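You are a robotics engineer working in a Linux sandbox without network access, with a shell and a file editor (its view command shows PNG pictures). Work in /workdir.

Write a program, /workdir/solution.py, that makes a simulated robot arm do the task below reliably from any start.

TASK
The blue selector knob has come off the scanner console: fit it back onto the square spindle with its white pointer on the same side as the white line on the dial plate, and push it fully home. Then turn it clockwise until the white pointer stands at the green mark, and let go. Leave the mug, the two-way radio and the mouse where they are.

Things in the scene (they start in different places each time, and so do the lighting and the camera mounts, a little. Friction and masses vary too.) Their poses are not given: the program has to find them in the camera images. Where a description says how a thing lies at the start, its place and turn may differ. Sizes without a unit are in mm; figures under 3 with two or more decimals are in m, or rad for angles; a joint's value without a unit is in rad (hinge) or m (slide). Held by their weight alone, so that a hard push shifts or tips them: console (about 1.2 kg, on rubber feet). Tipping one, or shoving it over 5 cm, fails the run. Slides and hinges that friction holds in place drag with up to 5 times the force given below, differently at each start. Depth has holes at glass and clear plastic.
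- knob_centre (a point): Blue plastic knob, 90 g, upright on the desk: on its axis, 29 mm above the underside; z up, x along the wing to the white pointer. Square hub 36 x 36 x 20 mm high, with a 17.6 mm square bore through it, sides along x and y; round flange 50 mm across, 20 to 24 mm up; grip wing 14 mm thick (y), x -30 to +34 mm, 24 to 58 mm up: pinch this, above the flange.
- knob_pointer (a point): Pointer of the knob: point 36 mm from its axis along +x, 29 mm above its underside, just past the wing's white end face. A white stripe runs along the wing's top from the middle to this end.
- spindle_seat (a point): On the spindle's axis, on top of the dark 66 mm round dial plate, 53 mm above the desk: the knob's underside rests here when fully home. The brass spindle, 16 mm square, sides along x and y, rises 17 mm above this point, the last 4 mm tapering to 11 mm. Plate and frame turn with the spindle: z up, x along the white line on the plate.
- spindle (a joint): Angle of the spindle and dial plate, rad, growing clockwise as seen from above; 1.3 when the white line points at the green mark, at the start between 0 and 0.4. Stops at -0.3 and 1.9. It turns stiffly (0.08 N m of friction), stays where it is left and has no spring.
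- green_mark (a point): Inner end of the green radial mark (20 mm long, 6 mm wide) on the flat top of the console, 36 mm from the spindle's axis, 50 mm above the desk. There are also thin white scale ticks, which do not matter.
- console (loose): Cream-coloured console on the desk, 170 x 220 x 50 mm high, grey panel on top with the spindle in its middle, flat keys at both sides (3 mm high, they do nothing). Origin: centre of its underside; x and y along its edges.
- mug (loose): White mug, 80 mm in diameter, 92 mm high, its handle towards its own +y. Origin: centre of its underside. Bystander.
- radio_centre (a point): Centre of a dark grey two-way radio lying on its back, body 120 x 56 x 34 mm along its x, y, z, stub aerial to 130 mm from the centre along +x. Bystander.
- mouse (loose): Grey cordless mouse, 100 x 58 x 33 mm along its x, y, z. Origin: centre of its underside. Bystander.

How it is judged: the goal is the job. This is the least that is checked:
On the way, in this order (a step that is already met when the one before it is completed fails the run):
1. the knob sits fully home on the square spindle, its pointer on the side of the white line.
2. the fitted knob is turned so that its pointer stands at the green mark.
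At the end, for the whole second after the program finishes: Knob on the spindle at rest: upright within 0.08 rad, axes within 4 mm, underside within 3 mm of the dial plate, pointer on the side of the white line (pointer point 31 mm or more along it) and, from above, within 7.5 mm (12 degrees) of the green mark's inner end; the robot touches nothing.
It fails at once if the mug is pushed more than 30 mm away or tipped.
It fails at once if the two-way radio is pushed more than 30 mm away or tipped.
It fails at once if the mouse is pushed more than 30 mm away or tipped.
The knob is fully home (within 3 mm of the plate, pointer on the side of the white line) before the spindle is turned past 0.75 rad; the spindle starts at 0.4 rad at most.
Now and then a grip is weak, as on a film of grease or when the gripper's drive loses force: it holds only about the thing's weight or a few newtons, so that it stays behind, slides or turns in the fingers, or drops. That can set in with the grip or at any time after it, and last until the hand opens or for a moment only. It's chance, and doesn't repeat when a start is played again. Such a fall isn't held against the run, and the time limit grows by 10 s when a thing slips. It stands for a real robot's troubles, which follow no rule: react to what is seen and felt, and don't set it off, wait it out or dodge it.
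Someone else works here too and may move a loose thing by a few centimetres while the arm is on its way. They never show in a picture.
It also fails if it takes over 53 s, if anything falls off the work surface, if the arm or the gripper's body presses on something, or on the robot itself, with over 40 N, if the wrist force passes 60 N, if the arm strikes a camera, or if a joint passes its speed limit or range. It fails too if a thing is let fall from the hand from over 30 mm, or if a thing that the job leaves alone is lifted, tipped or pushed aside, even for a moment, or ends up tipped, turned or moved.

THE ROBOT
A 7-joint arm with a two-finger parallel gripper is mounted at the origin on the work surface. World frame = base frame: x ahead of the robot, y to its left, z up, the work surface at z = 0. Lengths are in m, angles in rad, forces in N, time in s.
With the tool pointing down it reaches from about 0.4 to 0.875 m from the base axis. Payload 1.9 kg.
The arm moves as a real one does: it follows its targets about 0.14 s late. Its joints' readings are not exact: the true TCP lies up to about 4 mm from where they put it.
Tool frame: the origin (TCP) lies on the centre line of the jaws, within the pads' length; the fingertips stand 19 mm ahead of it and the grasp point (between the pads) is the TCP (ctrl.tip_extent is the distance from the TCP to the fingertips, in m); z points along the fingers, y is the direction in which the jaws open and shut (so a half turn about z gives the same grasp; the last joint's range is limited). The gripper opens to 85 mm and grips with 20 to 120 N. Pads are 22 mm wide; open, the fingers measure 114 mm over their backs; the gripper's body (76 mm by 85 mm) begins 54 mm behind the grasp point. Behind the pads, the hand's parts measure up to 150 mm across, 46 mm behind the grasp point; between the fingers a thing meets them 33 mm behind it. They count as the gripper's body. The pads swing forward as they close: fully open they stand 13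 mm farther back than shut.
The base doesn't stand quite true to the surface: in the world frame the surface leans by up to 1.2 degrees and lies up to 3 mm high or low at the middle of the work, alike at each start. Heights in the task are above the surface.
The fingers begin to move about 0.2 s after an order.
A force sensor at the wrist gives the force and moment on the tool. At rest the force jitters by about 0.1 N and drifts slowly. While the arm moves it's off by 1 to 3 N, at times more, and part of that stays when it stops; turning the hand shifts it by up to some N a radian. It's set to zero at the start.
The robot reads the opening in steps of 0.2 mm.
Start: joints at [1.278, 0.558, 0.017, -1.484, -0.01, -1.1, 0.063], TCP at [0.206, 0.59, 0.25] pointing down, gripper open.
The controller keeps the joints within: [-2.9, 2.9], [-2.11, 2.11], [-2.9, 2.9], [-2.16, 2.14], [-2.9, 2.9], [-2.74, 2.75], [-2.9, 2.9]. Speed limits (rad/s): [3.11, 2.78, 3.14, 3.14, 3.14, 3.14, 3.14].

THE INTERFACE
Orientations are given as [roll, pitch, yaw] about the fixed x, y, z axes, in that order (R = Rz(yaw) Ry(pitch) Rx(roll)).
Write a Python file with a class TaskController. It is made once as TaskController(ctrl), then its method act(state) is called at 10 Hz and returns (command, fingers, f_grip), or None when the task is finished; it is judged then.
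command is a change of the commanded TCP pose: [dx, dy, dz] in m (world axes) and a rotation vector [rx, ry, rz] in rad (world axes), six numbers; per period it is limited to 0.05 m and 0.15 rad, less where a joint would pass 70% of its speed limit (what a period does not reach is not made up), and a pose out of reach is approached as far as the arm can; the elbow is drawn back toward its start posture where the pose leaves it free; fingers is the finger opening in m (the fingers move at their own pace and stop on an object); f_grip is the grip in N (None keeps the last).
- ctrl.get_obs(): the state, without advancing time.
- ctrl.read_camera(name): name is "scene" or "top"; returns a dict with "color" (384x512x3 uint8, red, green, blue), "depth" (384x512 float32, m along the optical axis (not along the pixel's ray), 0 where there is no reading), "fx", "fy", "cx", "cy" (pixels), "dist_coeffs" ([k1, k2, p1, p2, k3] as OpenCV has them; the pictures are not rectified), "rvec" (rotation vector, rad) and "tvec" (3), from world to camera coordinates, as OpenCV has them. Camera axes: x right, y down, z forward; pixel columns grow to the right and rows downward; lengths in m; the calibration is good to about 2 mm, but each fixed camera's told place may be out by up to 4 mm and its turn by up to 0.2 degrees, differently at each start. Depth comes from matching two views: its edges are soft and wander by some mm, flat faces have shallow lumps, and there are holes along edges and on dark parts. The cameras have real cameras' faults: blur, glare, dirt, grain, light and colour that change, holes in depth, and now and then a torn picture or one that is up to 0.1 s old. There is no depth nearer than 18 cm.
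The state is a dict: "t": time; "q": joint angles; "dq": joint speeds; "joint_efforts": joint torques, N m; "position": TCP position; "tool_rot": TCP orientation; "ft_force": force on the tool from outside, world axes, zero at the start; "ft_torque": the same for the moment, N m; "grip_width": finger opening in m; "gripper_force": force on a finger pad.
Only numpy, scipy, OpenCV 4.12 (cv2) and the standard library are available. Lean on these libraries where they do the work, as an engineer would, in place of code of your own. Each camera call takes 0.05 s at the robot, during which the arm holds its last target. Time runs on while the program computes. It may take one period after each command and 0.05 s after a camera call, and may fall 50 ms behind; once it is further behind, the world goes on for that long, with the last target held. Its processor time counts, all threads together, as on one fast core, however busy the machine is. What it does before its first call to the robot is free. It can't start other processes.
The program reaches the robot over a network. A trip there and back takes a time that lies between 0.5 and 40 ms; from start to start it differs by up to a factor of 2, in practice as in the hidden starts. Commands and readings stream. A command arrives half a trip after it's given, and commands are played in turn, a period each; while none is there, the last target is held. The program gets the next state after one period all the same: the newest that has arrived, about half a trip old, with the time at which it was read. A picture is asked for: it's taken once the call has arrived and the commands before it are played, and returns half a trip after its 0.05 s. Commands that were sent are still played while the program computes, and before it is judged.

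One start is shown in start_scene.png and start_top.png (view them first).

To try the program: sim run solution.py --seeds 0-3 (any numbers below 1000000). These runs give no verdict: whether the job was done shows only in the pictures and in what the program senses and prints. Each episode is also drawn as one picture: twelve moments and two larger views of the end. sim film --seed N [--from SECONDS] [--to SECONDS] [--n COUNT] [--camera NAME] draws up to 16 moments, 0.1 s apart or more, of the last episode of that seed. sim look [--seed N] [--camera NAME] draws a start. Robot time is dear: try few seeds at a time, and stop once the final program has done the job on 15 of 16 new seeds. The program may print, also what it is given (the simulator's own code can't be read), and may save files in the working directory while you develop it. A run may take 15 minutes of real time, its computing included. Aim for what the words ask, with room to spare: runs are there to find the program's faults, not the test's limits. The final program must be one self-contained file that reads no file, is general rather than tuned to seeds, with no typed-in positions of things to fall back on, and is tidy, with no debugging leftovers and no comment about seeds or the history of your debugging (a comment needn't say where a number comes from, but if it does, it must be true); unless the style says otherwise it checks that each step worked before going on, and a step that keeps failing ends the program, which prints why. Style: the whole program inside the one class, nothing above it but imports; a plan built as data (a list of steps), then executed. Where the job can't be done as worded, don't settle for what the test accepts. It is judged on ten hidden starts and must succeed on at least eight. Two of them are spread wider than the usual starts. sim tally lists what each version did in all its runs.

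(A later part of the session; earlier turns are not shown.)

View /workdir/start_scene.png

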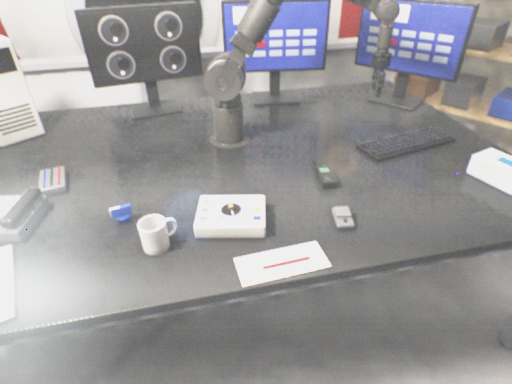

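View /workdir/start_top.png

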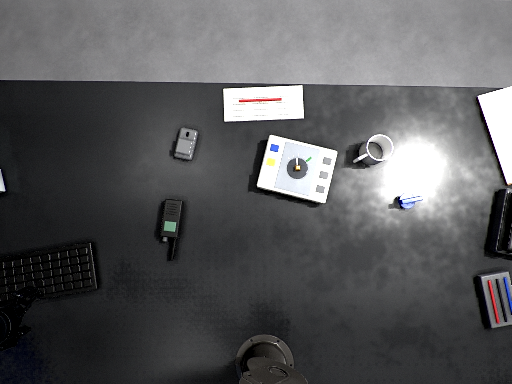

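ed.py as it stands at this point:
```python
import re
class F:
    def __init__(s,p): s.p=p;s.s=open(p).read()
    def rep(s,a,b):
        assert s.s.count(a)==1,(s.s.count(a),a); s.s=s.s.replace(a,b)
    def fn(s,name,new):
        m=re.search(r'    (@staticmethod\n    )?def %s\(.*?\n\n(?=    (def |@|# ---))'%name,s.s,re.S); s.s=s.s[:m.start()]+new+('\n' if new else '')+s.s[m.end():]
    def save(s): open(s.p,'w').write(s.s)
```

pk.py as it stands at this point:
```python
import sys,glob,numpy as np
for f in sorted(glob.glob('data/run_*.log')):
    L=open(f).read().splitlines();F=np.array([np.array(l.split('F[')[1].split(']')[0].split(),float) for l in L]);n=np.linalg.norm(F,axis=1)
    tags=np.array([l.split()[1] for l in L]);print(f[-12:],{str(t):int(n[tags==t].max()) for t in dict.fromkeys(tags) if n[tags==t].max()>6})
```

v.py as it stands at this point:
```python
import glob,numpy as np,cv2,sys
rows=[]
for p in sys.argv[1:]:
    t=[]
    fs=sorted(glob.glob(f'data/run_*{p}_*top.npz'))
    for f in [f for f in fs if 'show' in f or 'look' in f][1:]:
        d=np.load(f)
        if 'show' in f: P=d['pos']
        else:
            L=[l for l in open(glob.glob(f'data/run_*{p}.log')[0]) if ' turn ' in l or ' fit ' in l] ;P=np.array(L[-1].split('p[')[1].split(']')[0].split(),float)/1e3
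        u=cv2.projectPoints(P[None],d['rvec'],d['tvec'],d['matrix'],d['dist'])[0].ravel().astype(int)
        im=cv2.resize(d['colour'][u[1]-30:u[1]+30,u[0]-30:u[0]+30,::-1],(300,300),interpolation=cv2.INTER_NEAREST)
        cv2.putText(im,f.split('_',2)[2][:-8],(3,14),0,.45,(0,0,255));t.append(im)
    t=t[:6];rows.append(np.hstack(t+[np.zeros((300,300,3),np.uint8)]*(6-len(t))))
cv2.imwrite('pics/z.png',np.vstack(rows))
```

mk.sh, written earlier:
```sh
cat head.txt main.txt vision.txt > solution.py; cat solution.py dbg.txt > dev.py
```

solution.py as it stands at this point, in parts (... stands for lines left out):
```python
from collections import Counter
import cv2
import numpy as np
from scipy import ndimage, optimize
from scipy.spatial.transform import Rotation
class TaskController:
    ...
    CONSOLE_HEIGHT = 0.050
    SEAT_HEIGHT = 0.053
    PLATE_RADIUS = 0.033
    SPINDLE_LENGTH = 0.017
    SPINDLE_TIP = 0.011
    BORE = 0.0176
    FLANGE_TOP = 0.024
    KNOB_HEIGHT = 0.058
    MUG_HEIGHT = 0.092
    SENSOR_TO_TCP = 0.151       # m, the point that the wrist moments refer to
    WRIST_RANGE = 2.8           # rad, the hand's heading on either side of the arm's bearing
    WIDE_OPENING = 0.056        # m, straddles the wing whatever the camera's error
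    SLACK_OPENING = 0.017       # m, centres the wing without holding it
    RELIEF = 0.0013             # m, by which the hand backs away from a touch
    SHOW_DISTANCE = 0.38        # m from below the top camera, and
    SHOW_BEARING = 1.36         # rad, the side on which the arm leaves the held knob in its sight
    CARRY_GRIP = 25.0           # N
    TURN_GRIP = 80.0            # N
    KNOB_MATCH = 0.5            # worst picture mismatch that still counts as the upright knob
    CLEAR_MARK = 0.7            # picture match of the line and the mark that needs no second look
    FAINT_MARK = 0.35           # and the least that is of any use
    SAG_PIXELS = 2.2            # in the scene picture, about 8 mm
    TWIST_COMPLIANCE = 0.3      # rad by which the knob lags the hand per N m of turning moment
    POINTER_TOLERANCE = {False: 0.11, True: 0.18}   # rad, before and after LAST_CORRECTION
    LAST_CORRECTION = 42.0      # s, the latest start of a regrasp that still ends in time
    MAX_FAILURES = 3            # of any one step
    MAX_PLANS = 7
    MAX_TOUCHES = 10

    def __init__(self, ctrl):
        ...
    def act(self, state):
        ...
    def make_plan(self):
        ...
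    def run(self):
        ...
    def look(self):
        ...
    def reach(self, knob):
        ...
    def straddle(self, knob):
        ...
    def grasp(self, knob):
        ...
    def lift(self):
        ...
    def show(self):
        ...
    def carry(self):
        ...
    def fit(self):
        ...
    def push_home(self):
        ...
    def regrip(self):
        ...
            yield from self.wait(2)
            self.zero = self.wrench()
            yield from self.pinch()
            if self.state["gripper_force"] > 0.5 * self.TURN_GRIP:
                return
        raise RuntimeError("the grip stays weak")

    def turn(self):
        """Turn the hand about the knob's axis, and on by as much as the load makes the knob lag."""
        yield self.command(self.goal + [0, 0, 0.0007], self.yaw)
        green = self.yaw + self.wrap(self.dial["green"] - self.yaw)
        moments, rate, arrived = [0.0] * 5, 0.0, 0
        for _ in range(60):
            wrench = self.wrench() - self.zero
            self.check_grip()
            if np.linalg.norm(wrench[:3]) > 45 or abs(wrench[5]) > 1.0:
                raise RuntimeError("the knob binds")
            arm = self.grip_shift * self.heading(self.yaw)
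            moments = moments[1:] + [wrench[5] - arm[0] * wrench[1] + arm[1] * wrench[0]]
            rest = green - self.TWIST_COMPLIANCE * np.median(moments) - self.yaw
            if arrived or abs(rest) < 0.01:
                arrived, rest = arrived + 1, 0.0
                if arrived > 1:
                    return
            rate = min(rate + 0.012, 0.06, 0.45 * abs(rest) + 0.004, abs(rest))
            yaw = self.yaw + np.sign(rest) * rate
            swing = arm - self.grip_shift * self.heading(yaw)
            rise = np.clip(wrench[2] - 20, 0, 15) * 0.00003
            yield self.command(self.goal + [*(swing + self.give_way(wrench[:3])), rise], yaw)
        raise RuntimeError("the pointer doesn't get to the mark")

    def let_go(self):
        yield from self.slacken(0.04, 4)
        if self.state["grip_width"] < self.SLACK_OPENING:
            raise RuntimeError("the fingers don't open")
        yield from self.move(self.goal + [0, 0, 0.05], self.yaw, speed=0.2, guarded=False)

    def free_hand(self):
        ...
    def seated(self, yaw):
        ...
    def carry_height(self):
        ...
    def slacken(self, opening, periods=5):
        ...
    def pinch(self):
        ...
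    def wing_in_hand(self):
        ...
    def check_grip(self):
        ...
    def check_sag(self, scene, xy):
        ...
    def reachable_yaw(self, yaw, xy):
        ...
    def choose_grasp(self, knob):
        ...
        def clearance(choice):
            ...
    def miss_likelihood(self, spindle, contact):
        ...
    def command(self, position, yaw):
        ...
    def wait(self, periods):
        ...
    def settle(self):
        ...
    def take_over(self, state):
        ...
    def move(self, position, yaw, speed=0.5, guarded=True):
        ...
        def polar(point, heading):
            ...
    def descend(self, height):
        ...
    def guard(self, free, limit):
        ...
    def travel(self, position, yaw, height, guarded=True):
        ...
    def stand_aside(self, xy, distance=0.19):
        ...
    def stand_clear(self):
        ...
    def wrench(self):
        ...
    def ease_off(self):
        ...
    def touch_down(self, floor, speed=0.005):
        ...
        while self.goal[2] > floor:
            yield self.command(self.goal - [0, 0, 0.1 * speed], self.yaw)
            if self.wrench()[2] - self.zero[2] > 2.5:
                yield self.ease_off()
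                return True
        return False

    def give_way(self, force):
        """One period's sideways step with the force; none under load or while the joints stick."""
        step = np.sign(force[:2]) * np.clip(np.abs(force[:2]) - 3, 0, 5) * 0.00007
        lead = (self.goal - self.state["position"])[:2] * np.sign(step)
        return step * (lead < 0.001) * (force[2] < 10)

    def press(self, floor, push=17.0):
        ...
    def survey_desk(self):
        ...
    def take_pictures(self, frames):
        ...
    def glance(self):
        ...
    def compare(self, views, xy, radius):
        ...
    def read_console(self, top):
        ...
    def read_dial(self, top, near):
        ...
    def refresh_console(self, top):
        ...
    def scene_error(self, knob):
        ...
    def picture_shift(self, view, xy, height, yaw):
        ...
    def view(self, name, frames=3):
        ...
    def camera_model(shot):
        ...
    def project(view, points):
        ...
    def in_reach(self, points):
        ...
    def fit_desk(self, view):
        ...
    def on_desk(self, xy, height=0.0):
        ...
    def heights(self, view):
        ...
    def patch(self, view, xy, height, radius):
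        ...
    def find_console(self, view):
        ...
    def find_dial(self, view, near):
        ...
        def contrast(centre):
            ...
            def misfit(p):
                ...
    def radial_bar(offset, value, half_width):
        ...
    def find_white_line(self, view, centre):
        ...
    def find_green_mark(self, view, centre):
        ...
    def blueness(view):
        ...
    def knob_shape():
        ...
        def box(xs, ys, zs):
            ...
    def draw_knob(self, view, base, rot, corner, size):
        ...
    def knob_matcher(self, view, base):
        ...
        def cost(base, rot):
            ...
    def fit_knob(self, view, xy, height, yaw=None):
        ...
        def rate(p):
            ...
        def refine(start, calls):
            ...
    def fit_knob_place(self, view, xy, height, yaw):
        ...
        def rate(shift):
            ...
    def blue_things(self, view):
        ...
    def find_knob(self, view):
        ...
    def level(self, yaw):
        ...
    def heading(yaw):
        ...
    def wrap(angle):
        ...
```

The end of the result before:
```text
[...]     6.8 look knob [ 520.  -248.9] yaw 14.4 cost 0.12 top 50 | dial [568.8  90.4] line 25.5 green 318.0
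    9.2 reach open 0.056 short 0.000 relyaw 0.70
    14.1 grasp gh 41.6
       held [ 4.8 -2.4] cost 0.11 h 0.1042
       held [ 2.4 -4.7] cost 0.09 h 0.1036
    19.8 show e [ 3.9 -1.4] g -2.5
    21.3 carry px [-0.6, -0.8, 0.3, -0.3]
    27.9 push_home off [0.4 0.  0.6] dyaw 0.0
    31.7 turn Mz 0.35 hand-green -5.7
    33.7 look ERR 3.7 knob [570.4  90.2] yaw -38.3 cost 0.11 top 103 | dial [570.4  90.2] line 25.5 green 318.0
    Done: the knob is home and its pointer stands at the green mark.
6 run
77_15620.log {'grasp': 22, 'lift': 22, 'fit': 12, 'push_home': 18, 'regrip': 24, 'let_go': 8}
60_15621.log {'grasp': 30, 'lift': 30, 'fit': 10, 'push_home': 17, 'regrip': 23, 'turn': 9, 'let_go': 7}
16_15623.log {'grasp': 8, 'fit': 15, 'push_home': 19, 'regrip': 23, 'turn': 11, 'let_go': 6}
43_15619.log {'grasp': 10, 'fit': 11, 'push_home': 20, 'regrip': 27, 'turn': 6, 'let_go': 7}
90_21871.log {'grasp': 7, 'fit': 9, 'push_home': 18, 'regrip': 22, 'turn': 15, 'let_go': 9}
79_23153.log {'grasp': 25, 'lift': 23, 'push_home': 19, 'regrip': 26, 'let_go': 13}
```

```bash
cd /workdir; python3 - <<'E'
from ed import F
m=F('main.txt')
m.fn('turn','''    def turn(self):
        """Turn until the spindle itself is at the mark, then back until the knob is, unloaded within its play."""
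        yield self.command(self.goal + [0, 0, 0.0005], self.yaw)
        green = self.yaw + self.wrap(self.dial["green"] - self.yaw)
        yield from self.twist(green + np.sign(green - self.yaw) * self.PLAY, self.TWIST_COMPLIANCE)
        yield from self.twist(green, 0.0)
''')
m.rep('''    def give_way(self, force):''','''    def twist(self, heading, compliance):
        """Turn the hand about the knob's axis to a heading, and on by as much as the load makes the knob lag."""
        moments, rate, arrived = [0.0] * 5, 0.0, 0
        for _ in range(60):
            wrench = self.wrench() - self.zero
            self.check_grip()
            if np.linalg.norm(wrench[:3]) > 45 or abs(wrench[5]) > 1.0:
                raise RuntimeError("the knob binds")
            arm = self.grip_shift * self.heading(self.yaw)
            moments = moments[1:] + [wrench[5] - arm[0] * wrench[1] + arm[1] * wrench[0]]
            rest = heading - compliance * np.median(moments) - self.yaw
            if arrived or abs(rest) < 0.006:
                arrived, rest = arrived + 1, 0.0
                if arrived > 2:
                    return
            rate = min(rate + 0.015, 0.06, 0.5 * abs(rest) + 0.006, abs(rest))
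            yaw = self.yaw + np.sign(rest) * rate
            swing = arm - self.grip_shift * self.heading(yaw)
            rise = np.clip(wrench[2] - 20, 0, 15) * 0.00003
            yield self.command(self.goal + [*(swing + self.give_way(wrench[:3])), rise], yaw)
        raise RuntimeError("the pointer doesn't get to the mark")

    def give_way(self, force):''')
m.rep('''        yield from self.slacken(0.04, 4)
''','''        """Let the knob settle between barely open pads, so that it isn't flicked round, then leave it."""
        yield from self.slacken(0.0148, 3)
        yield from self.slacken(0.04, 4)
''')
m.rep('''    TWIST_COMPLIANCE''','''    PLAY = 0.085                # rad, a little under what the bore lets the knob turn either way
    TWIST_COMPLIANCE''')
m.save()
E
sh mk.sh; mv data/run_* old; sim run dev.py --seeds 104,107,109-114 | grep -vE 'drawn|held|printed|reach open|grasp gh|data/run'; python3 pk.py
```

```text
seed 104: ran (30.77 s, 0.06 s of it while the program computed)
  peaks (forces smoothed over 0.04 s; joint_speed as a share of its limit): {'wrist_N': 23.08, 'joint_speed': 0.45}
    0.0 look knob [512.4 382.1] yaw 135.8 cost 0.12 top 52 | dial [564.8  72.3] line 15.0 green 310.0
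    11.7 show e [-3.9  1.7] g -3.8
    13.3 carry px [0.7, 1.2, None]
       miss 16.9 at [ 0.4 -0.1 15.6] cop [-9.7 -0.6]
    22.2 push_home off [-3.9 -0.  -0.5] dyaw 0.0
    26.7 turn Mz 0.03 hand-green -0.1
    29.0 look ERR 0.7 knob [566.8  71.6] yaw -49.3 cost 0.10 top 103 | dial [566.8  71.6] line 15.0 green 310.0
    Done: the knob is home and its pointer stands at the green mark.
seed 107: ran (30.16 s)
  peaks (forces smoothed over 0.04 s; joint_speed as a share of its limit): {'wrist_N': 20.79, 'joint_speed': 0.24}
    0.0 look knob [ 437.7 -447.5] yaw -109.7 cost 0.10 top 48 | dial [625.9 112.3] line 34.0 green 331.0
    13.2 show e [ 2.2 -5.4] g -4.6
    14.6 carry px [0.1, 0.3, 0.6]
    21.6 push_home off [0.2 0.2 0.5] dyaw 0.0
    26.1 turn Mz -0.02 hand-green 0.0
    28.4 look ERR 0.2 knob [629.5 115.2] yaw -29.3 cost 0.11 top 99 | dial [629.5 115.2] line 33.5 green 330.5
    Done: the knob is home and its pointer stands at the green mark.
seed 109: ran (43.58 s, 0.07 s of it while the program computed)
  peaks (forces smoothed over 0.04 s; joint_speed as a share of its limit): {'wrist_N': 21.58, 'joint_speed': 0.34}
    0.0 look knob [408.  377.3] yaw 83.8 cost 0.10 top 46 | dial [661.9  -7.6] line 16.0 green 317.5
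    11.6 show e [-0.7 -3.8] g 2.5
    13.3 carry px [-0.5, -0.3, 0.4]
       miss 17.4 at [-0.8  1.  12.4] cop [-13.6   9.6]
    23.0 push_home off [-2.8  3.  -0.2] dyaw 0.0
    27.5 turn Mz 0.03 hand-green -0.1
    29.8 look ERR 27.8 knob [664.  -11.7] yaw -41.2 cost 0.10 top 102 | dial [664.  -11.7] line 16.5 green 291.0
    35.9 push_home off [ 0.1  0.3 -0.4] dyaw -57.7
    39.5 turn Mz -0.04 hand-green -0.1
    41.8 look ERR -3.3 knob [660.5 -13.2] yaw -72.3 cost 0.11 top 101 | dial [660.5 -13.2] line 16.5 green 291.0
    Done: the knob is home and its pointer stands at the green mark.
seed 110: ran (39.58 s, 0.07 s of it while the program computed)
  peaks (forces smoothed over 0.04 s; joint_speed as a share of its limit): {'wrist_N': 23.33, 'joint_speed': 0.41}
    0.0 look knob [595.4 337.1] yaw 118.6 cost 0.11 top 53 | dial [574.8 -65.6] line 30.5 green 322.5
    11.4 show e [-6.1  2.9] g -6.6
    13.3 carry px [2.5, 3.1, 2.3]
       miss 18.1 at [-0.4  1.7 12. ] cop [-1.9 13.2]
       miss 20.4 at [ 0.7  7.9 15.5] cop [ -5.2 -15.4]
       miss 22.6 at [ 1.  -4.  16.2] cop [-4.9  6.4]
       miss 24.9 at [-3.5 -1.1 15.7] cop [ 3.6 12.6]
    30.6 push_home off [-1.1  4.4 -0.7] dyaw 0.0
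    35.5 turn Mz 0.00 hand-green -0.1
    37.8 look ERR 0.7 knob [577.7 -65.7] yaw -36.8 cost 0.09 top 102 | dial [577.7 -65.7] line 30.5 green 322.5
    Done: the knob is home and its pointer stands at the green mark.
seed 111: ran (31.25 s, 0.06 s of it while the program computed)
  peaks (forces smoothed over 0.04 s; joint_speed as a share of its limit): {'wrist_N': 22.13, 'joint_speed': 0.22}
    0.0 look knob [ 399.3 -427.1] yaw -139.1 cost 0.08 top 51 | dial [551.   48.2] line 24.5 green 328.0
    14.0 show e [ 2.4 -6.2] g -2.6
    15.7 carry px [-0.5, -0.3, 0.0]
    22.6 push_home off [ 0.7 -0.1  0. ] dyaw 0.0
    27.1 turn Mz 0.02 hand-green -0.2
    29.4 look ERR 0.1 knob [553.1  50. ] yaw -31.9 cost 0.11 top 99 | dial [553.1  50. ] line 24.5 green 328.0
    Done: the knob is home and its pointer stands at the green mark.
seed 112: ran (31.96 s, 0.06 s of it while the program computed)
  peaks (forces smoothed over 0.04 s; joint_speed as a share of its limit): {'wrist_N': 43.1, 'joint_speed': 0.33}
    0.0 look knob [ 510.9 -349.2] yaw -3.7 cost 0.11 top 48 | dial [600.7  61. ] line 18.5 green 307.0
    14.9 show e [2.6 3.7] g -3.2
    16.5 carry px [0.8, 1.4, 1.2]
    23.2 push_home off [0.3 0.1 0. ] dyaw 0.0
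    27.9 turn Mz -0.01 hand-green -0.3
    30.2 look ERR -0.8 knob [602.8  62.9] yaw -53.8 cost 0.10 top 102 | dial [602.8  62.9] line 18.5 green 307.0
    Done: the knob is home and its pointer stands at the green mark.
seed 113: ran (30.51 s, 0.05 s of it while the program computed)
  peaks (forces smoothed over 0.04 s; joint_speed as a share of its limit): {'wrist_N': 25.82, 'joint_speed': 0.41}
    0.0 look knob [588.3 315.4] yaw 118.5 cost 0.11 top 48 | dial [ 612.7 -121. ] line 30.5 green 326.0
    12.6 show e [6.  4.4] g -0.9
    14.6 carry px [-1.2, 0.4, None]
    21.8 push_home off [-0.3  1.5 -0.3] dyaw 0.0
    26.4 turn Mz 0.03 hand-green 0.0
    28.7 look ERR 1.2 knob [ 615.3 -123.2] yaw -32.8 cost 0.10 top 99 | dial [ 615.3 -123.2] line 30.5 green 326.0
    Done: the knob is home and its pointer stands at the green mark.
seed 114: ran (42.18 s, 0.06 s of it while the program computed)
  peaks (forces smoothed over 0.04 s; joint_speed as a share of its limit): {'wrist_N': 22.45, 'joint_speed': 0.29}
    0.0 look knob [ 453.2 -461.5] yaw -111.7 cost 0.13 top 50 | dial [676.6  70.5] line 31.0 green 330.5
    14.2 show e [-0.  -3.5] g -3.5
    15.8 carry px [-0.3, -1.0, -0.3]
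    22.9 push_home off [ 1.   0.2 -0.6] dyaw 0.0
    27.8 look ERR 28.4 knob [678.8  71.5] yaw -1.1 cost 0.08 top 105 | dial [678.8  71.5] line 31.0 green 330.5
    34.4 push_home off [ 0.5  0.2 -1.8] dyaw -32.1
    38.0 turn Mz -0.00 hand-green 0.0
    40.3 look ERR 1.2 knob [679.6  73.6] yaw -28.3 cost 0.10 top 107 | dial [679.6  73.6] line 31.0 green 330.5
    Done: the knob is home and its pointer stands at the green mark.
8 run
67_30748.log {'grasp': 7, 'fit': 9, 'push_home': 18, 'regrip': 20, 'turn': 7}
25_30744.log {'grasp': 8, 'fit': 15, 'push_home': 17, 'regrip': 23, 'turn': 9}
99_30751.log {'grasp': 10, 'fit': 20, 'push_home': 18, 'regrip': 23, 'turn': 17}
17_30745.log {'grasp': 12, 'fit': 18, 'push_home': 17, 'regrip': 23, 'turn': 19}
348_3685.log {'grasp': 8, 'push_home': 19, 'regrip': 21, 'turn': 15, 'let_go': 6}
859_3938.log {'grasp': 42, 'lift': 34, 'push_home': 17, 'regrip': 24, 'turn': 10}
353_6180.log {'grasp': 12, 'fit': 13, 'push_home': 18, 'regrip': 26, 'turn': 11}
368_7676.log {'grasp': 14, 'fit': 6, 'push_home': 17, 'regrip': 23, 'turn': 22}
```

```bash
cd /workdir; python3 v.py 30751 7676; awk '$1>16.3 && $1<18.3' data/run_*30745.log; echo; awk '$1>15.7 && $1<17.6' data/run_*30751.log; echo; awk '$1>15.9 && $1<17.1' data/run_*30744.log; echo;  awk '$1>22.7 && $1<26.3' data/run_*7676.log; echo; grep -E 'grasp|lift' data/run_*3938.log | tail -24 | head -16
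```

View /workdir/pics/z.png

```text
16.32 fit e[-0.   0.2  0.3] p[660.3  -4.3 113.3] y0.288/0.288 F[-0.2  0.  -0.9] M[0.041 0.066 0.004] w13.6 g26
16.43 fit e[-0.1  0.3  0.4] p[660.2  -4.2 112.8] y0.288/0.288 F[-1.3  0.5  0.5] M[0.134 0.236 0.015] w13.6 g26
16.52 fit e[-0.2  0.3  0.4] p[660.1  -4.1 112.4] y0.288/0.288 F[-2.2  0.8  2.8] M[0.234 0.465 0.011] w13.6 g26
16.62 fit e[-0.3  0.4  0.5] p[660.   -4.1 112.1] y0.288/0.288 F[-3.4  1.6  5.3] M[0.365 0.743 0.016] w13.6 g26
16.73 fit e[-0.4  0.5  0.4] p[659.9  -4.  111.7] y0.288/0.288 F[-4.5  2.   7.1] M[0.482 0.981 0.019] w13.6 g27
16.82 fit e[-0.5  0.6  0.4] p[659.7  -3.9 111.3] y0.288/0.288 F[-5.   2.3  8.7] M[0.566 1.153 0.015] w13.6 g27
16.93 fit e[-0.6  0.7  0.2] p[659.5  -3.8 111. ] y0.288/0.288 F[-6.   2.8  9.9] M[0.666 1.292 0.02 ] w13.6 g27
17.02 fit e[-0.8  0.8  0. ] p[659.3  -3.7 110.6] y0.288/0.288 F[-6.1  3.  12.5] M[0.736 1.384 0.029] w13.6 g27
17.12 fit e[-0.7  0.8 -0. ] p[659.3  -3.7 110.5] y0.288/0.288 F[-7.1  3.4 17.2] M[0.847 1.578 0.016] w13.6 g28
17.23 fit e[-0.8  0.8 -0.3] p[659.3  -3.7 110.2] y0.288/0.288 F[-6.7  2.8 13. ] M[0.738 1.458 0.026] w13.6 g28
17.32 fit e[-0.8  0.8 -0.2] p[659.3  -3.7 110.2] y0.288/0.288 F[-6.5  3.1 13.3] M[0.744 1.459 0.024] w13.6 g28
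17.43 fit e[-0.8  0.8 -1.3] p[659.3  -3.7 110.2] y0.288/0.288 F[-6.4  3.2 13.1] M[0.751 1.44  0.02 ] w13.6 g28
17.52 fit e[-0.6  0.6 -3.7] p[659.2  -3.7 110.4] y0.288/0.288 F[-5.7  2.5  6.3] M[0.579 1.271 0.018] w13.6 g27
17.62 fit e[-0.1  0.3 -8.1] p[659.3  -3.6 111.1] y0.288/0.288 F[-5.2  1.3  1. ] M[0.266 1.047 0.004] w13.6 g26
17.73 fit e[ 1.  -0.3 -7.5] p[660.2  -4.  114.3] y0.288/0.288 F[ 0.6  0.3 -0.7] M[ 0.008 -0.027  0.008] w13.6 g25
17.82 fit e[ 4.7 -1.2 -3.3] p[659.3  -3.8 118.5] y0.288/0.288 F[-0.5 -0.5 -1. ] M[-0.01   0.042 -0.001] w13.6 g25
17.93 fit e[ 3.9 -1.2 -0. ] p[658.4  -3.7 121.8] y0.288/0.287 F[ 0.8 -0.3 -0.6] M[ 0.002 -0.002 -0.006] w13.6 g25
18.02 fit e[ 1.1 -1.3  0.7] p[655.7  -3.8 122.5] y0.288/0.286 F[-0.5 -0.3 -0.9] M[ 0.018  0.028 -0.   ] w13.6 g25
18.12 fit e[ 0.2 -1.2  1.7] p[654.7  -3.7 122.3] y0.288/0.285 F[-0.1 -0.4 -0.7] M[0.024 0.016 0.007] w13.6 g25
18.23 fit e[-0.2 -0.6  3. ] p[654.3  -3.1 121.9] y0.288/0.287 F[ 0.3  0.  -0.9] M[ 0.014  0.009 -0.   ] w13.6 g25

15.75 fit e[0.1 0.2 0.9] p[586.7 -64.9 117.9] y0.532/0.532 F[-0.6  0.2 -0.9] M[ 0.002 -0.009 -0.005] w13.6 g25
15.85 fit e[0.1 0.2 0.9] p[586.7 -64.9 117.4] y0.532/0.532 F[-0.4  0.  -0.8] M[ 0.002 -0.008 -0.005] w13.6 g25
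15.95 fit e[0.1 0.2 0.9] p[586.7 -64.9 116.9] y0.532/0.532 F[-0.5  0.3 -0.8] M[ 0.    -0.011  0.004] w13.6 g25
16.05 fit e[0.1 0.2 0.9] p[586.7 -64.9 116.4] y0.532/0.532 F[-0.5  0.2 -0.9] M[-0.003 -0.006  0.006] w13.6 g25
16.15 fit e[0.1 0.2 0.9] p[586.7 -64.9 115.9] y0.532/0.532 F[-0.2  0.5 -0.8] M[-0.003 -0.001  0.005] w13.6 g25
16.25 fit e[0.1 0.2 0.9] p[586.7 -64.9 115.4] y0.532/0.532 F[-0.2 -0.1 -0.5] M[-0.004 -0.01   0.   ] w13.6 g25
16.35 fit e[0.2 0.2 1. ] p[586.8 -65.  115. ] y0.532/0.532 F[-0.5  0.5  2.4] M[0.069 0.097 0.001] w13.6 g26
16.45 fit e[0.2 0.2 1.1] p[586.9 -65.  114.7] y0.532/0.532 F[-1.2  0.6  5.9] M[ 0.144  0.262 -0.004] w13.6 g26
16.55 fit e[0.3 0.1 1.2] p[586.9 -65.  114.5] y0.532/0.532 F[-1.8  0.8  9.2] M[ 0.238  0.413 -0.002] w13.6 g27
16.65 fit e[0.3 0.1 1.2] p[586.9 -65.  114.3] y0.532/0.532 F[-2.3  1.  12.7] M[ 0.305  0.557 -0.006] w13.6 g27
16.75 fit e[0.4 0.1 1.1] p[587.  -65.  114.1] y0.532/0.532 F[-2.6  1.5 15.8] M[ 0.378  0.673 -0.006] w13.6 g28
16.85 fit e[-0.1  1.   0.3] p[586.5 -64.1 113.3] y0.532/0.533 F[-2.5  2.9  2.9] M[ 0.55   0.467 -0.022] w13.6 g26
16.95 fit e[-0.3  1.   0.3] p[586.3 -64.1 113. ] y0.532/0.532 F[-2.7  4.7  4. ] M[ 1.011  0.55  -0.036] w13.6 g26
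17.05 fit e[-0.3  0.9  0.6] p[586.4 -64.1 112.8] y0.532/0.533 F[-3.7  4.9  6.6] M[ 1.031  0.767 -0.041] w13.6 g26
17.15 fit e[-0.3  0.8  0.6] p[586.3 -64.1 112.6] y0.532/0.533 F[-4.4  5.   7.8] M[ 1.067  0.911 -0.037] w13.6 g27
17.25 fit e[-0.4  0.7  0.6] p[586.1 -64.  112.3] y0.532/0.533 F[-4.7  4.6  8.7] M[ 1.06   1.02  -0.033] w13.6 g27
17.35 fit e[-0.4  0.7  0.6] p[586.  -64.  112.1] y0.532/0.533 F[-5.2  4.3  8.9] M[ 1.039  1.113 -0.04 ] w13.6 g27
17.45 fit e[-0.5  0.7  0.5] p[585.8 -63.9 111.8] y0.532/0.532 F[-5.2  4.2  9.4] M[ 1.038  1.187 -0.041] w13.6 g27
17.55 fit e[-0.6  0.8  0.4] p[585.6 -63.8 111.5] y0.532/0.532 F[-5.3  4.5 10. ] M[ 1.037  1.24  -0.041] w13.6 g27

15.98 fit e[0.1 0.2 0.8] p[572.5  71.8 115.2] y0.262/0.262 F[-0.4 -0.  -0.7] M[0.008 0.005 0.   ] w13.6 g25
16.08 fit e[0.1 0.2 0.8] p[572.5  71.8 114.7] y0.262/0.262 F[-0.5  0.2 -1. ] M[ 0.     0.    -0.003] w13.6 g25
16.18 fit e[0.1 0.2 0.9] p[572.6  71.8 114.2] y0.262/0.262 F[-0.6  0.1  1. ] M[ 0.019  0.059 -0.007] w13.6 g26
16.28 fit e[0.2 0.2 1. ] p[572.6  71.7 113.9] y0.262/0.262 F[-1.2  0.2  4.6] M[ 0.041  0.237 -0.018] w13.6 g26
16.38 fit e[0.3 0.2 1.2] p[572.7  71.7 113.7] y0.262/0.262 F[-1.8  0.5  8.2] M[ 0.078  0.411 -0.02 ] w13.6 g27
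16.48 fit e[0.3 0.1 1.2] p[572.8  71.7 113.5] y0.262/0.262 F[-2.5  0.6 10.7] M[ 0.098  0.555 -0.019] w13.6 g27
16.58 fit e[0.4 0.1 1.3] p[572.8  71.7 113.4] y0.262/0.262 F[-2.9  0.6 12.8] M[ 0.108  0.669 -0.021] w13.6 g27
16.68 fit e[0.4 0.1 1.3] p[572.8  71.7 113.3] y0.262/0.262 F[-3.   0.8 14. ] M[ 0.12   0.748 -0.025] w13.6 g28
16.78 fit e[0.4 0.1 1.3] p[572.8  71.7 113.3] y0.262/0.262 F[-3.2  0.7 14.9] M[ 0.114  0.804 -0.026] w13.6 g28
16.88 fit e[ 0.4  0.1 -1.3] p[572.8  71.7 113.3] y0.262/0.262 F[-3.1  0.5 14.3] M[ 0.109  0.788 -0.023] w13.6 g28
16.98 fit e[ 0.3  0.  -8.4] p[573.1  71.7 113.9] y0.262/0.262 F[-0.  -0.6  2. ] M[-0.043  0.172 -0.004] w13.6 g26
17.08 fit e[ 4.9  1.4 -5.4] p[573.   71.8 116.8] y0.262/0.262 F[ 0.1 -0.  -1.8] M[0.013 0.006 0.006] w13.6 g26

22.72 push_home e[0.8 0.4 1.9] p[680.4  76.4  97.9] y0.541/0.541 F[-3.5  3.7 16.2] M[ 0.69   0.982 -0.039] w13.6 g29
22.82 push_home e[0.8 0.4 1.8] p[680.4  76.4  97.9] y0.541/0.541 F[-3.4  3.8 17.2] M[ 0.705  0.99  -0.042] w13.6 g29
22.92 push_home e[ 0.8  0.4 -1.3] p[680.4  76.4  97.9] y0.541/0.541 F[-3.2  3.9 17.1] M[ 0.708  0.917 -0.044] w13.6 g29
23.02 regrip e[ 0.8  0.3 -1.2] p[680.4  76.3  98. ] y0.541/0.542 F[-3.   4.3 20.4] M[ 0.826  0.865 -0.058] w13.0 g81
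23.12 regrip e[ 0.8  0.3 -1.2] p[680.4  76.4  98. ] y0.541/0.542 F[-2.5  4.3 20. ] M[ 0.849  0.783 -0.09 ] w13.0 g81
23.22 regrip e[ 0.6  0.  -1.5] p[680.3  76.   97.7] y0.541/0.542 F[-0.1 -0.5 -0.2] M[-0.006  0.001  0.003] w20.1 g0
23.32 regrip e[-0.1 -0.7 -4.4] p[680.3  75.6  97.8] y0.541/0.542 F[-0.1  0.1  0.2] M[ 0.021 -0.007 -0.002] w23.0 g0
23.42 regrip e[-1.3 -0.6 -4.5] p[679.1  75.8  97.7] y0.541/0.541 F[-0.4  0.2 -0.7] M[-0.011 -0.008  0.   ] w23.0 g0
23.52 regrip e[-1.2 -0.6 -3.7] p[679.2  75.8  98.5] y0.541/0.541 F[-0.3 -0.2 -0.8] M[ 0.021 -0.019  0.003] w23.0 g0
23.62 regrip e[-0.7 -0.6 -3.2] p[679.7  75.8  99. ] y0.541/0.540 F[-0.1 -0.6 -0.3] M[ 0.012 -0.008  0.01 ] w23.0 g0
23.72 regrip e[-0.4 -0.5 -2.2] p[680.   75.8 100. ] y0.541/0.541 F[-0.3 -0.2 -0.2] M[ 0.009 -0.011 -0.003] w23.0 g0
23.82 regrip e[-0.1 -0.3 -1. ] p[680.3  76.1 101.2] y0.541/0.540 F[ 0.3 -0.2 -0.1] M[ 0.009 -0.     0.004] w15.9 g0
23.92 regrip e[-0.   0.5 -0.4] p[680.4  76.8 101.8] y0.541/0.541 F[ 0.2  0.1 -0.8] M[-0.001 -0.003  0.003] w12.8 g78
24.02 regrip e[-0.1  0.9 -0.4] p[680.3  77.3 101.8] y0.541/0.542 F[-0.3  0.1 -0.9] M[ 0.002 -0.011 -0.003] w12.8 g78
24.12 turn e[-0.1  0.8 -0.8] p[680.3  77.1 101.9] y0.541/0.542 F[-0.2  0.2 -0.9] M[ 0.01  -0.011  0.   ] w12.8 g78
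24.22 turn e[-0.2  0.1 -0.7] p[680.2  76.4 102. ] y0.526/0.541 F[-0.2  0.4 -1.1] M[ 0.003 -0.026 -0.004] w12.8 g78
24.32 turn e[-0.3  0.2 -0.4] p[680.1  76.4 102.3] y0.496/0.535 F[-0.2  0.3 -1.2] M[0.028 0.001 0.   ] w12.8 g78
24.42 turn e[0.4 0.5 0.5] p[681.   76.6 103.2] y0.451/0.514 F[-0.7  0.6 -1.6] M[0.103 0.063 0.   ] w12.8 g78
24.52 turn e[0.3 0.7 1.6] p[680.9  76.6 104.3] y0.391/0.479 F[-1.2  1.  -1.8] M[ 0.075  0.294 -0.002] w12.8 g78
24.62 turn e[0.  0.8 3. ] p[680.7  76.5 105.7] y0.331/0.431 F[-2.9 -0.  -2.2] M[0.07  0.74  0.032] w12.8 g78
24.72 turn e[0.1 0.9 4.5] p[680.9  76.4 107.2] y0.271/0.375 F[-2.9 -0.5 -3.8] M[-0.011  0.676  0.103] w12.8 g78
24.82 turn e[0.7 0.9 4.8] p[681.5  76.2 107.5] y0.211/0.317 F[-2.6 -0.2 -3.6] M[-0.08   0.508  0.229] w12.8 g78
24.92 turn e[0.8 0.9 4.8] p[681.6  76.  107.5] y0.151/0.257 F[-1.8  0.7 -2.3] M[0.033 0.236 0.232] w12.8 g78
25.02 turn e[1.2 1.  5. ] p[682.   75.9 107.7] y0.091/0.197 F[-0.8 -0.1 -1.4] M[0.003 0.112 0.234] w13.8 g17
25.12 turn e[1.5 1.2 5.2] p[682.4  75.9 107.9] y0.031/0.137 F[-0.7  0.6 -0.8] M[0.136 0.065 0.228] w14.9 g10
25.22 turn e[1.6 1.3 5.3] p[682.5  75.8 108. ] y-0.029/0.077 F[-0.2  0.8 -0.5] M[0.121 0.038 0.237] w15.7 g10
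25.32 turn e[1.7 1.3 5.4] p[682.6  75.5 108.1] y-0.089/0.017 F[-0.7  1.3 -0. ] M[0.094 0.011 0.231] w16.0 g10
25.42 turn e[1.8 1.2 5.4] p[682.6  75.3 108.1] y-0.149/-0.043 F[-0.6 -0.3 -0.6] M[ 0.041 -0.001  0.232] w16.2 g10
25.52 turn e[1.8 1.2 5.4] p[682.6  75.  108.1] y-0.209/-0.103 F[ 0.3 -0.9 -0.5] M[ 0.015 -0.016  0.241] w16.2 g10
25.62 turn e[1.8 1.1 5.4] p[682.6  74.7 108.1] y-0.269/-0.163 F[-0.3  0.  -0.6] M[-0.036 -0.016  0.24 ] w16.4 g10
25.72 turn e[1.9 1.  5.4] p[682.6  74.5 108.1] y-0.329/-0.223 F[-0.5  0.   0.3] M[-0.063  0.     0.244] w16.5 g10
25.82 free_hand e[1.8 0.7 5.4] p[682.5  74.2 108.1] y-0.329/-0.281 F[-0.7 -0.3 -0.7] M[-0.054 -0.009  0.237] w16.5 g10
25.92 free_hand e[1.8 0.5 5.3] p[682.5  74.  108. ] y-0.329/-0.313 F[-0.3 -0.3  0.6] M[ 0.011 -0.009  0.23 ] w16.5 g10
26.02 free_hand e[1.7 0.5 4.8] p[682.4  73.9 107.5] y-0.329/-0.327 F[-0.4 -0.4 -0.1] M[-0.001 -0.006  0.015] w23.7 g0
26.12 free_hand e[1.5 2.  3.8] p[682.1  75.5 106.5] y-0.329/-0.332 F[-0.4 -0.5 -0.6] M[ 0.009 -0.017  0.01 ] w33.9 g0
26.22 free_hand e[ 1.8  3.6 -1.6] p[682.5  77.1 105.6] y-0.329/-0.329 F[-0.3  0.2 -0. ] M[ 0.019 -0.009  0.009] w34.0 g0

7.77 grasp e[0.5 0.  1.9] p[ 511.4 -349.2   51.1] y-0.065/-0.065 F[ 0.1 -0.1  0.3] M[0.006 0.01  0.007] w17.0 g0
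7.87 grasp e[ 0.6 -0.   2.1] p[ 511.5 -349.3   50.9] y-0.065/-0.065 F[ 0.1 -0.3  0.4] M[0.002 0.022 0.008] w17.0 g0
7.97 grasp e[ 0.7 -0.1  2.4] p[ 511.6 -349.3   50.6] y-0.065/-0.065 F[-0.  -0.3  0.4] M[-0.005  0.024  0.01 ] w17.0 g0
8.07 grasp e[ 0.8 -0.2  2.6] p[ 511.7 -349.4   50.4] y-0.065/-0.065 F[-0.2 -0.4  0.4] M[-0.001  0.026  0.008] w17.0 g0
8.17 grasp e[ 0.9 -0.2  2.8] p[ 511.8 -349.4   50.1] y-0.065/-0.065 F[-0.2 -0.4  0.2] M[0.003 0.013 0.012] w17.0 g0
8.27 grasp e[ 0.6 -0.1  2.2] p[ 511.5 -349.3   48.9] y-0.065/-0.065 F[-0.  -0.3  0.2] M[0.006 0.013 0.008] w17.0 g0
8.37 grasp e[0.3 0.1 1.4] p[ 511.2 -349.1   47.7] y-0.065/-0.065 F[ 0.3 -0.2 -0.3] M[0.008 0.002 0.01 ] w17.0 g0
8.47 grasp e[0.2 0.1 1.2] p[ 511.1 -349.1   46.9] y-0.065/-0.065 F[-0.9  1.7 10.1] M[0.418 0.233 0.003] w17.0 g5
8.57 grasp e[ 0.3  0.1 -1.3] p[ 511.2 -349.2   46.9] y-0.065/-0.065 F[-2.6  3.1 15.8] M[ 0.712  0.564 -0.003] w17.0 g8
8.67 grasp e[ 0.4  0.  -1.4] p[ 511.2 -349.2   46.9] y-0.065/-0.065 F[-3.4  4.6 19.3] M[ 0.964  0.743 -0.009] w17.0 g10
8.77 grasp e[ 0.4 -0.1 -1.4] p[ 511.3 -349.3   46.9] y-0.065/-0.065 F[-3.2  3.9 21.3] M[ 0.897  0.71  -0.005] w17.0 g10
8.87 grasp e[ 0.6 -0.4 -1.3] p[ 511.4 -349.7   47. ] y-0.065/-0.064 F[ 0.8  3.3 27.8] M[ 0.755 -0.137  0.021] w13.8 g41
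8.97 grasp e[ 0.6 -0.4 -1.3] p[ 511.5 -349.7   47. ] y-0.065/-0.064 F[-3.2  5.4 35.5] M[1.142 0.64  0.018] w13.8 g42
9.07 grasp e[ 0.6 -0.5 -1.3] p[ 511.5 -349.7   46.9] y-0.065/-0.064 F[-6.3  8.2 41.3] M[1.662 1.181 0.027] w13.8 g43
9.17 lift e[ 0.6 -0.5 -4.7] p[ 511.5 -349.7   47. ] y-0.065/-0.064 F[-6.5  7.  32.9] M[1.431 1.195 0.033] w13.8 g42
9.27 lift e[  0.7  -0.4 -11.4] p[ 511.6 -349.7   47.1] y-0.065/-0.064 F[ 0.2  0.2 -1.4] M[0.008 0.019 0.004] w13.6 g33
```

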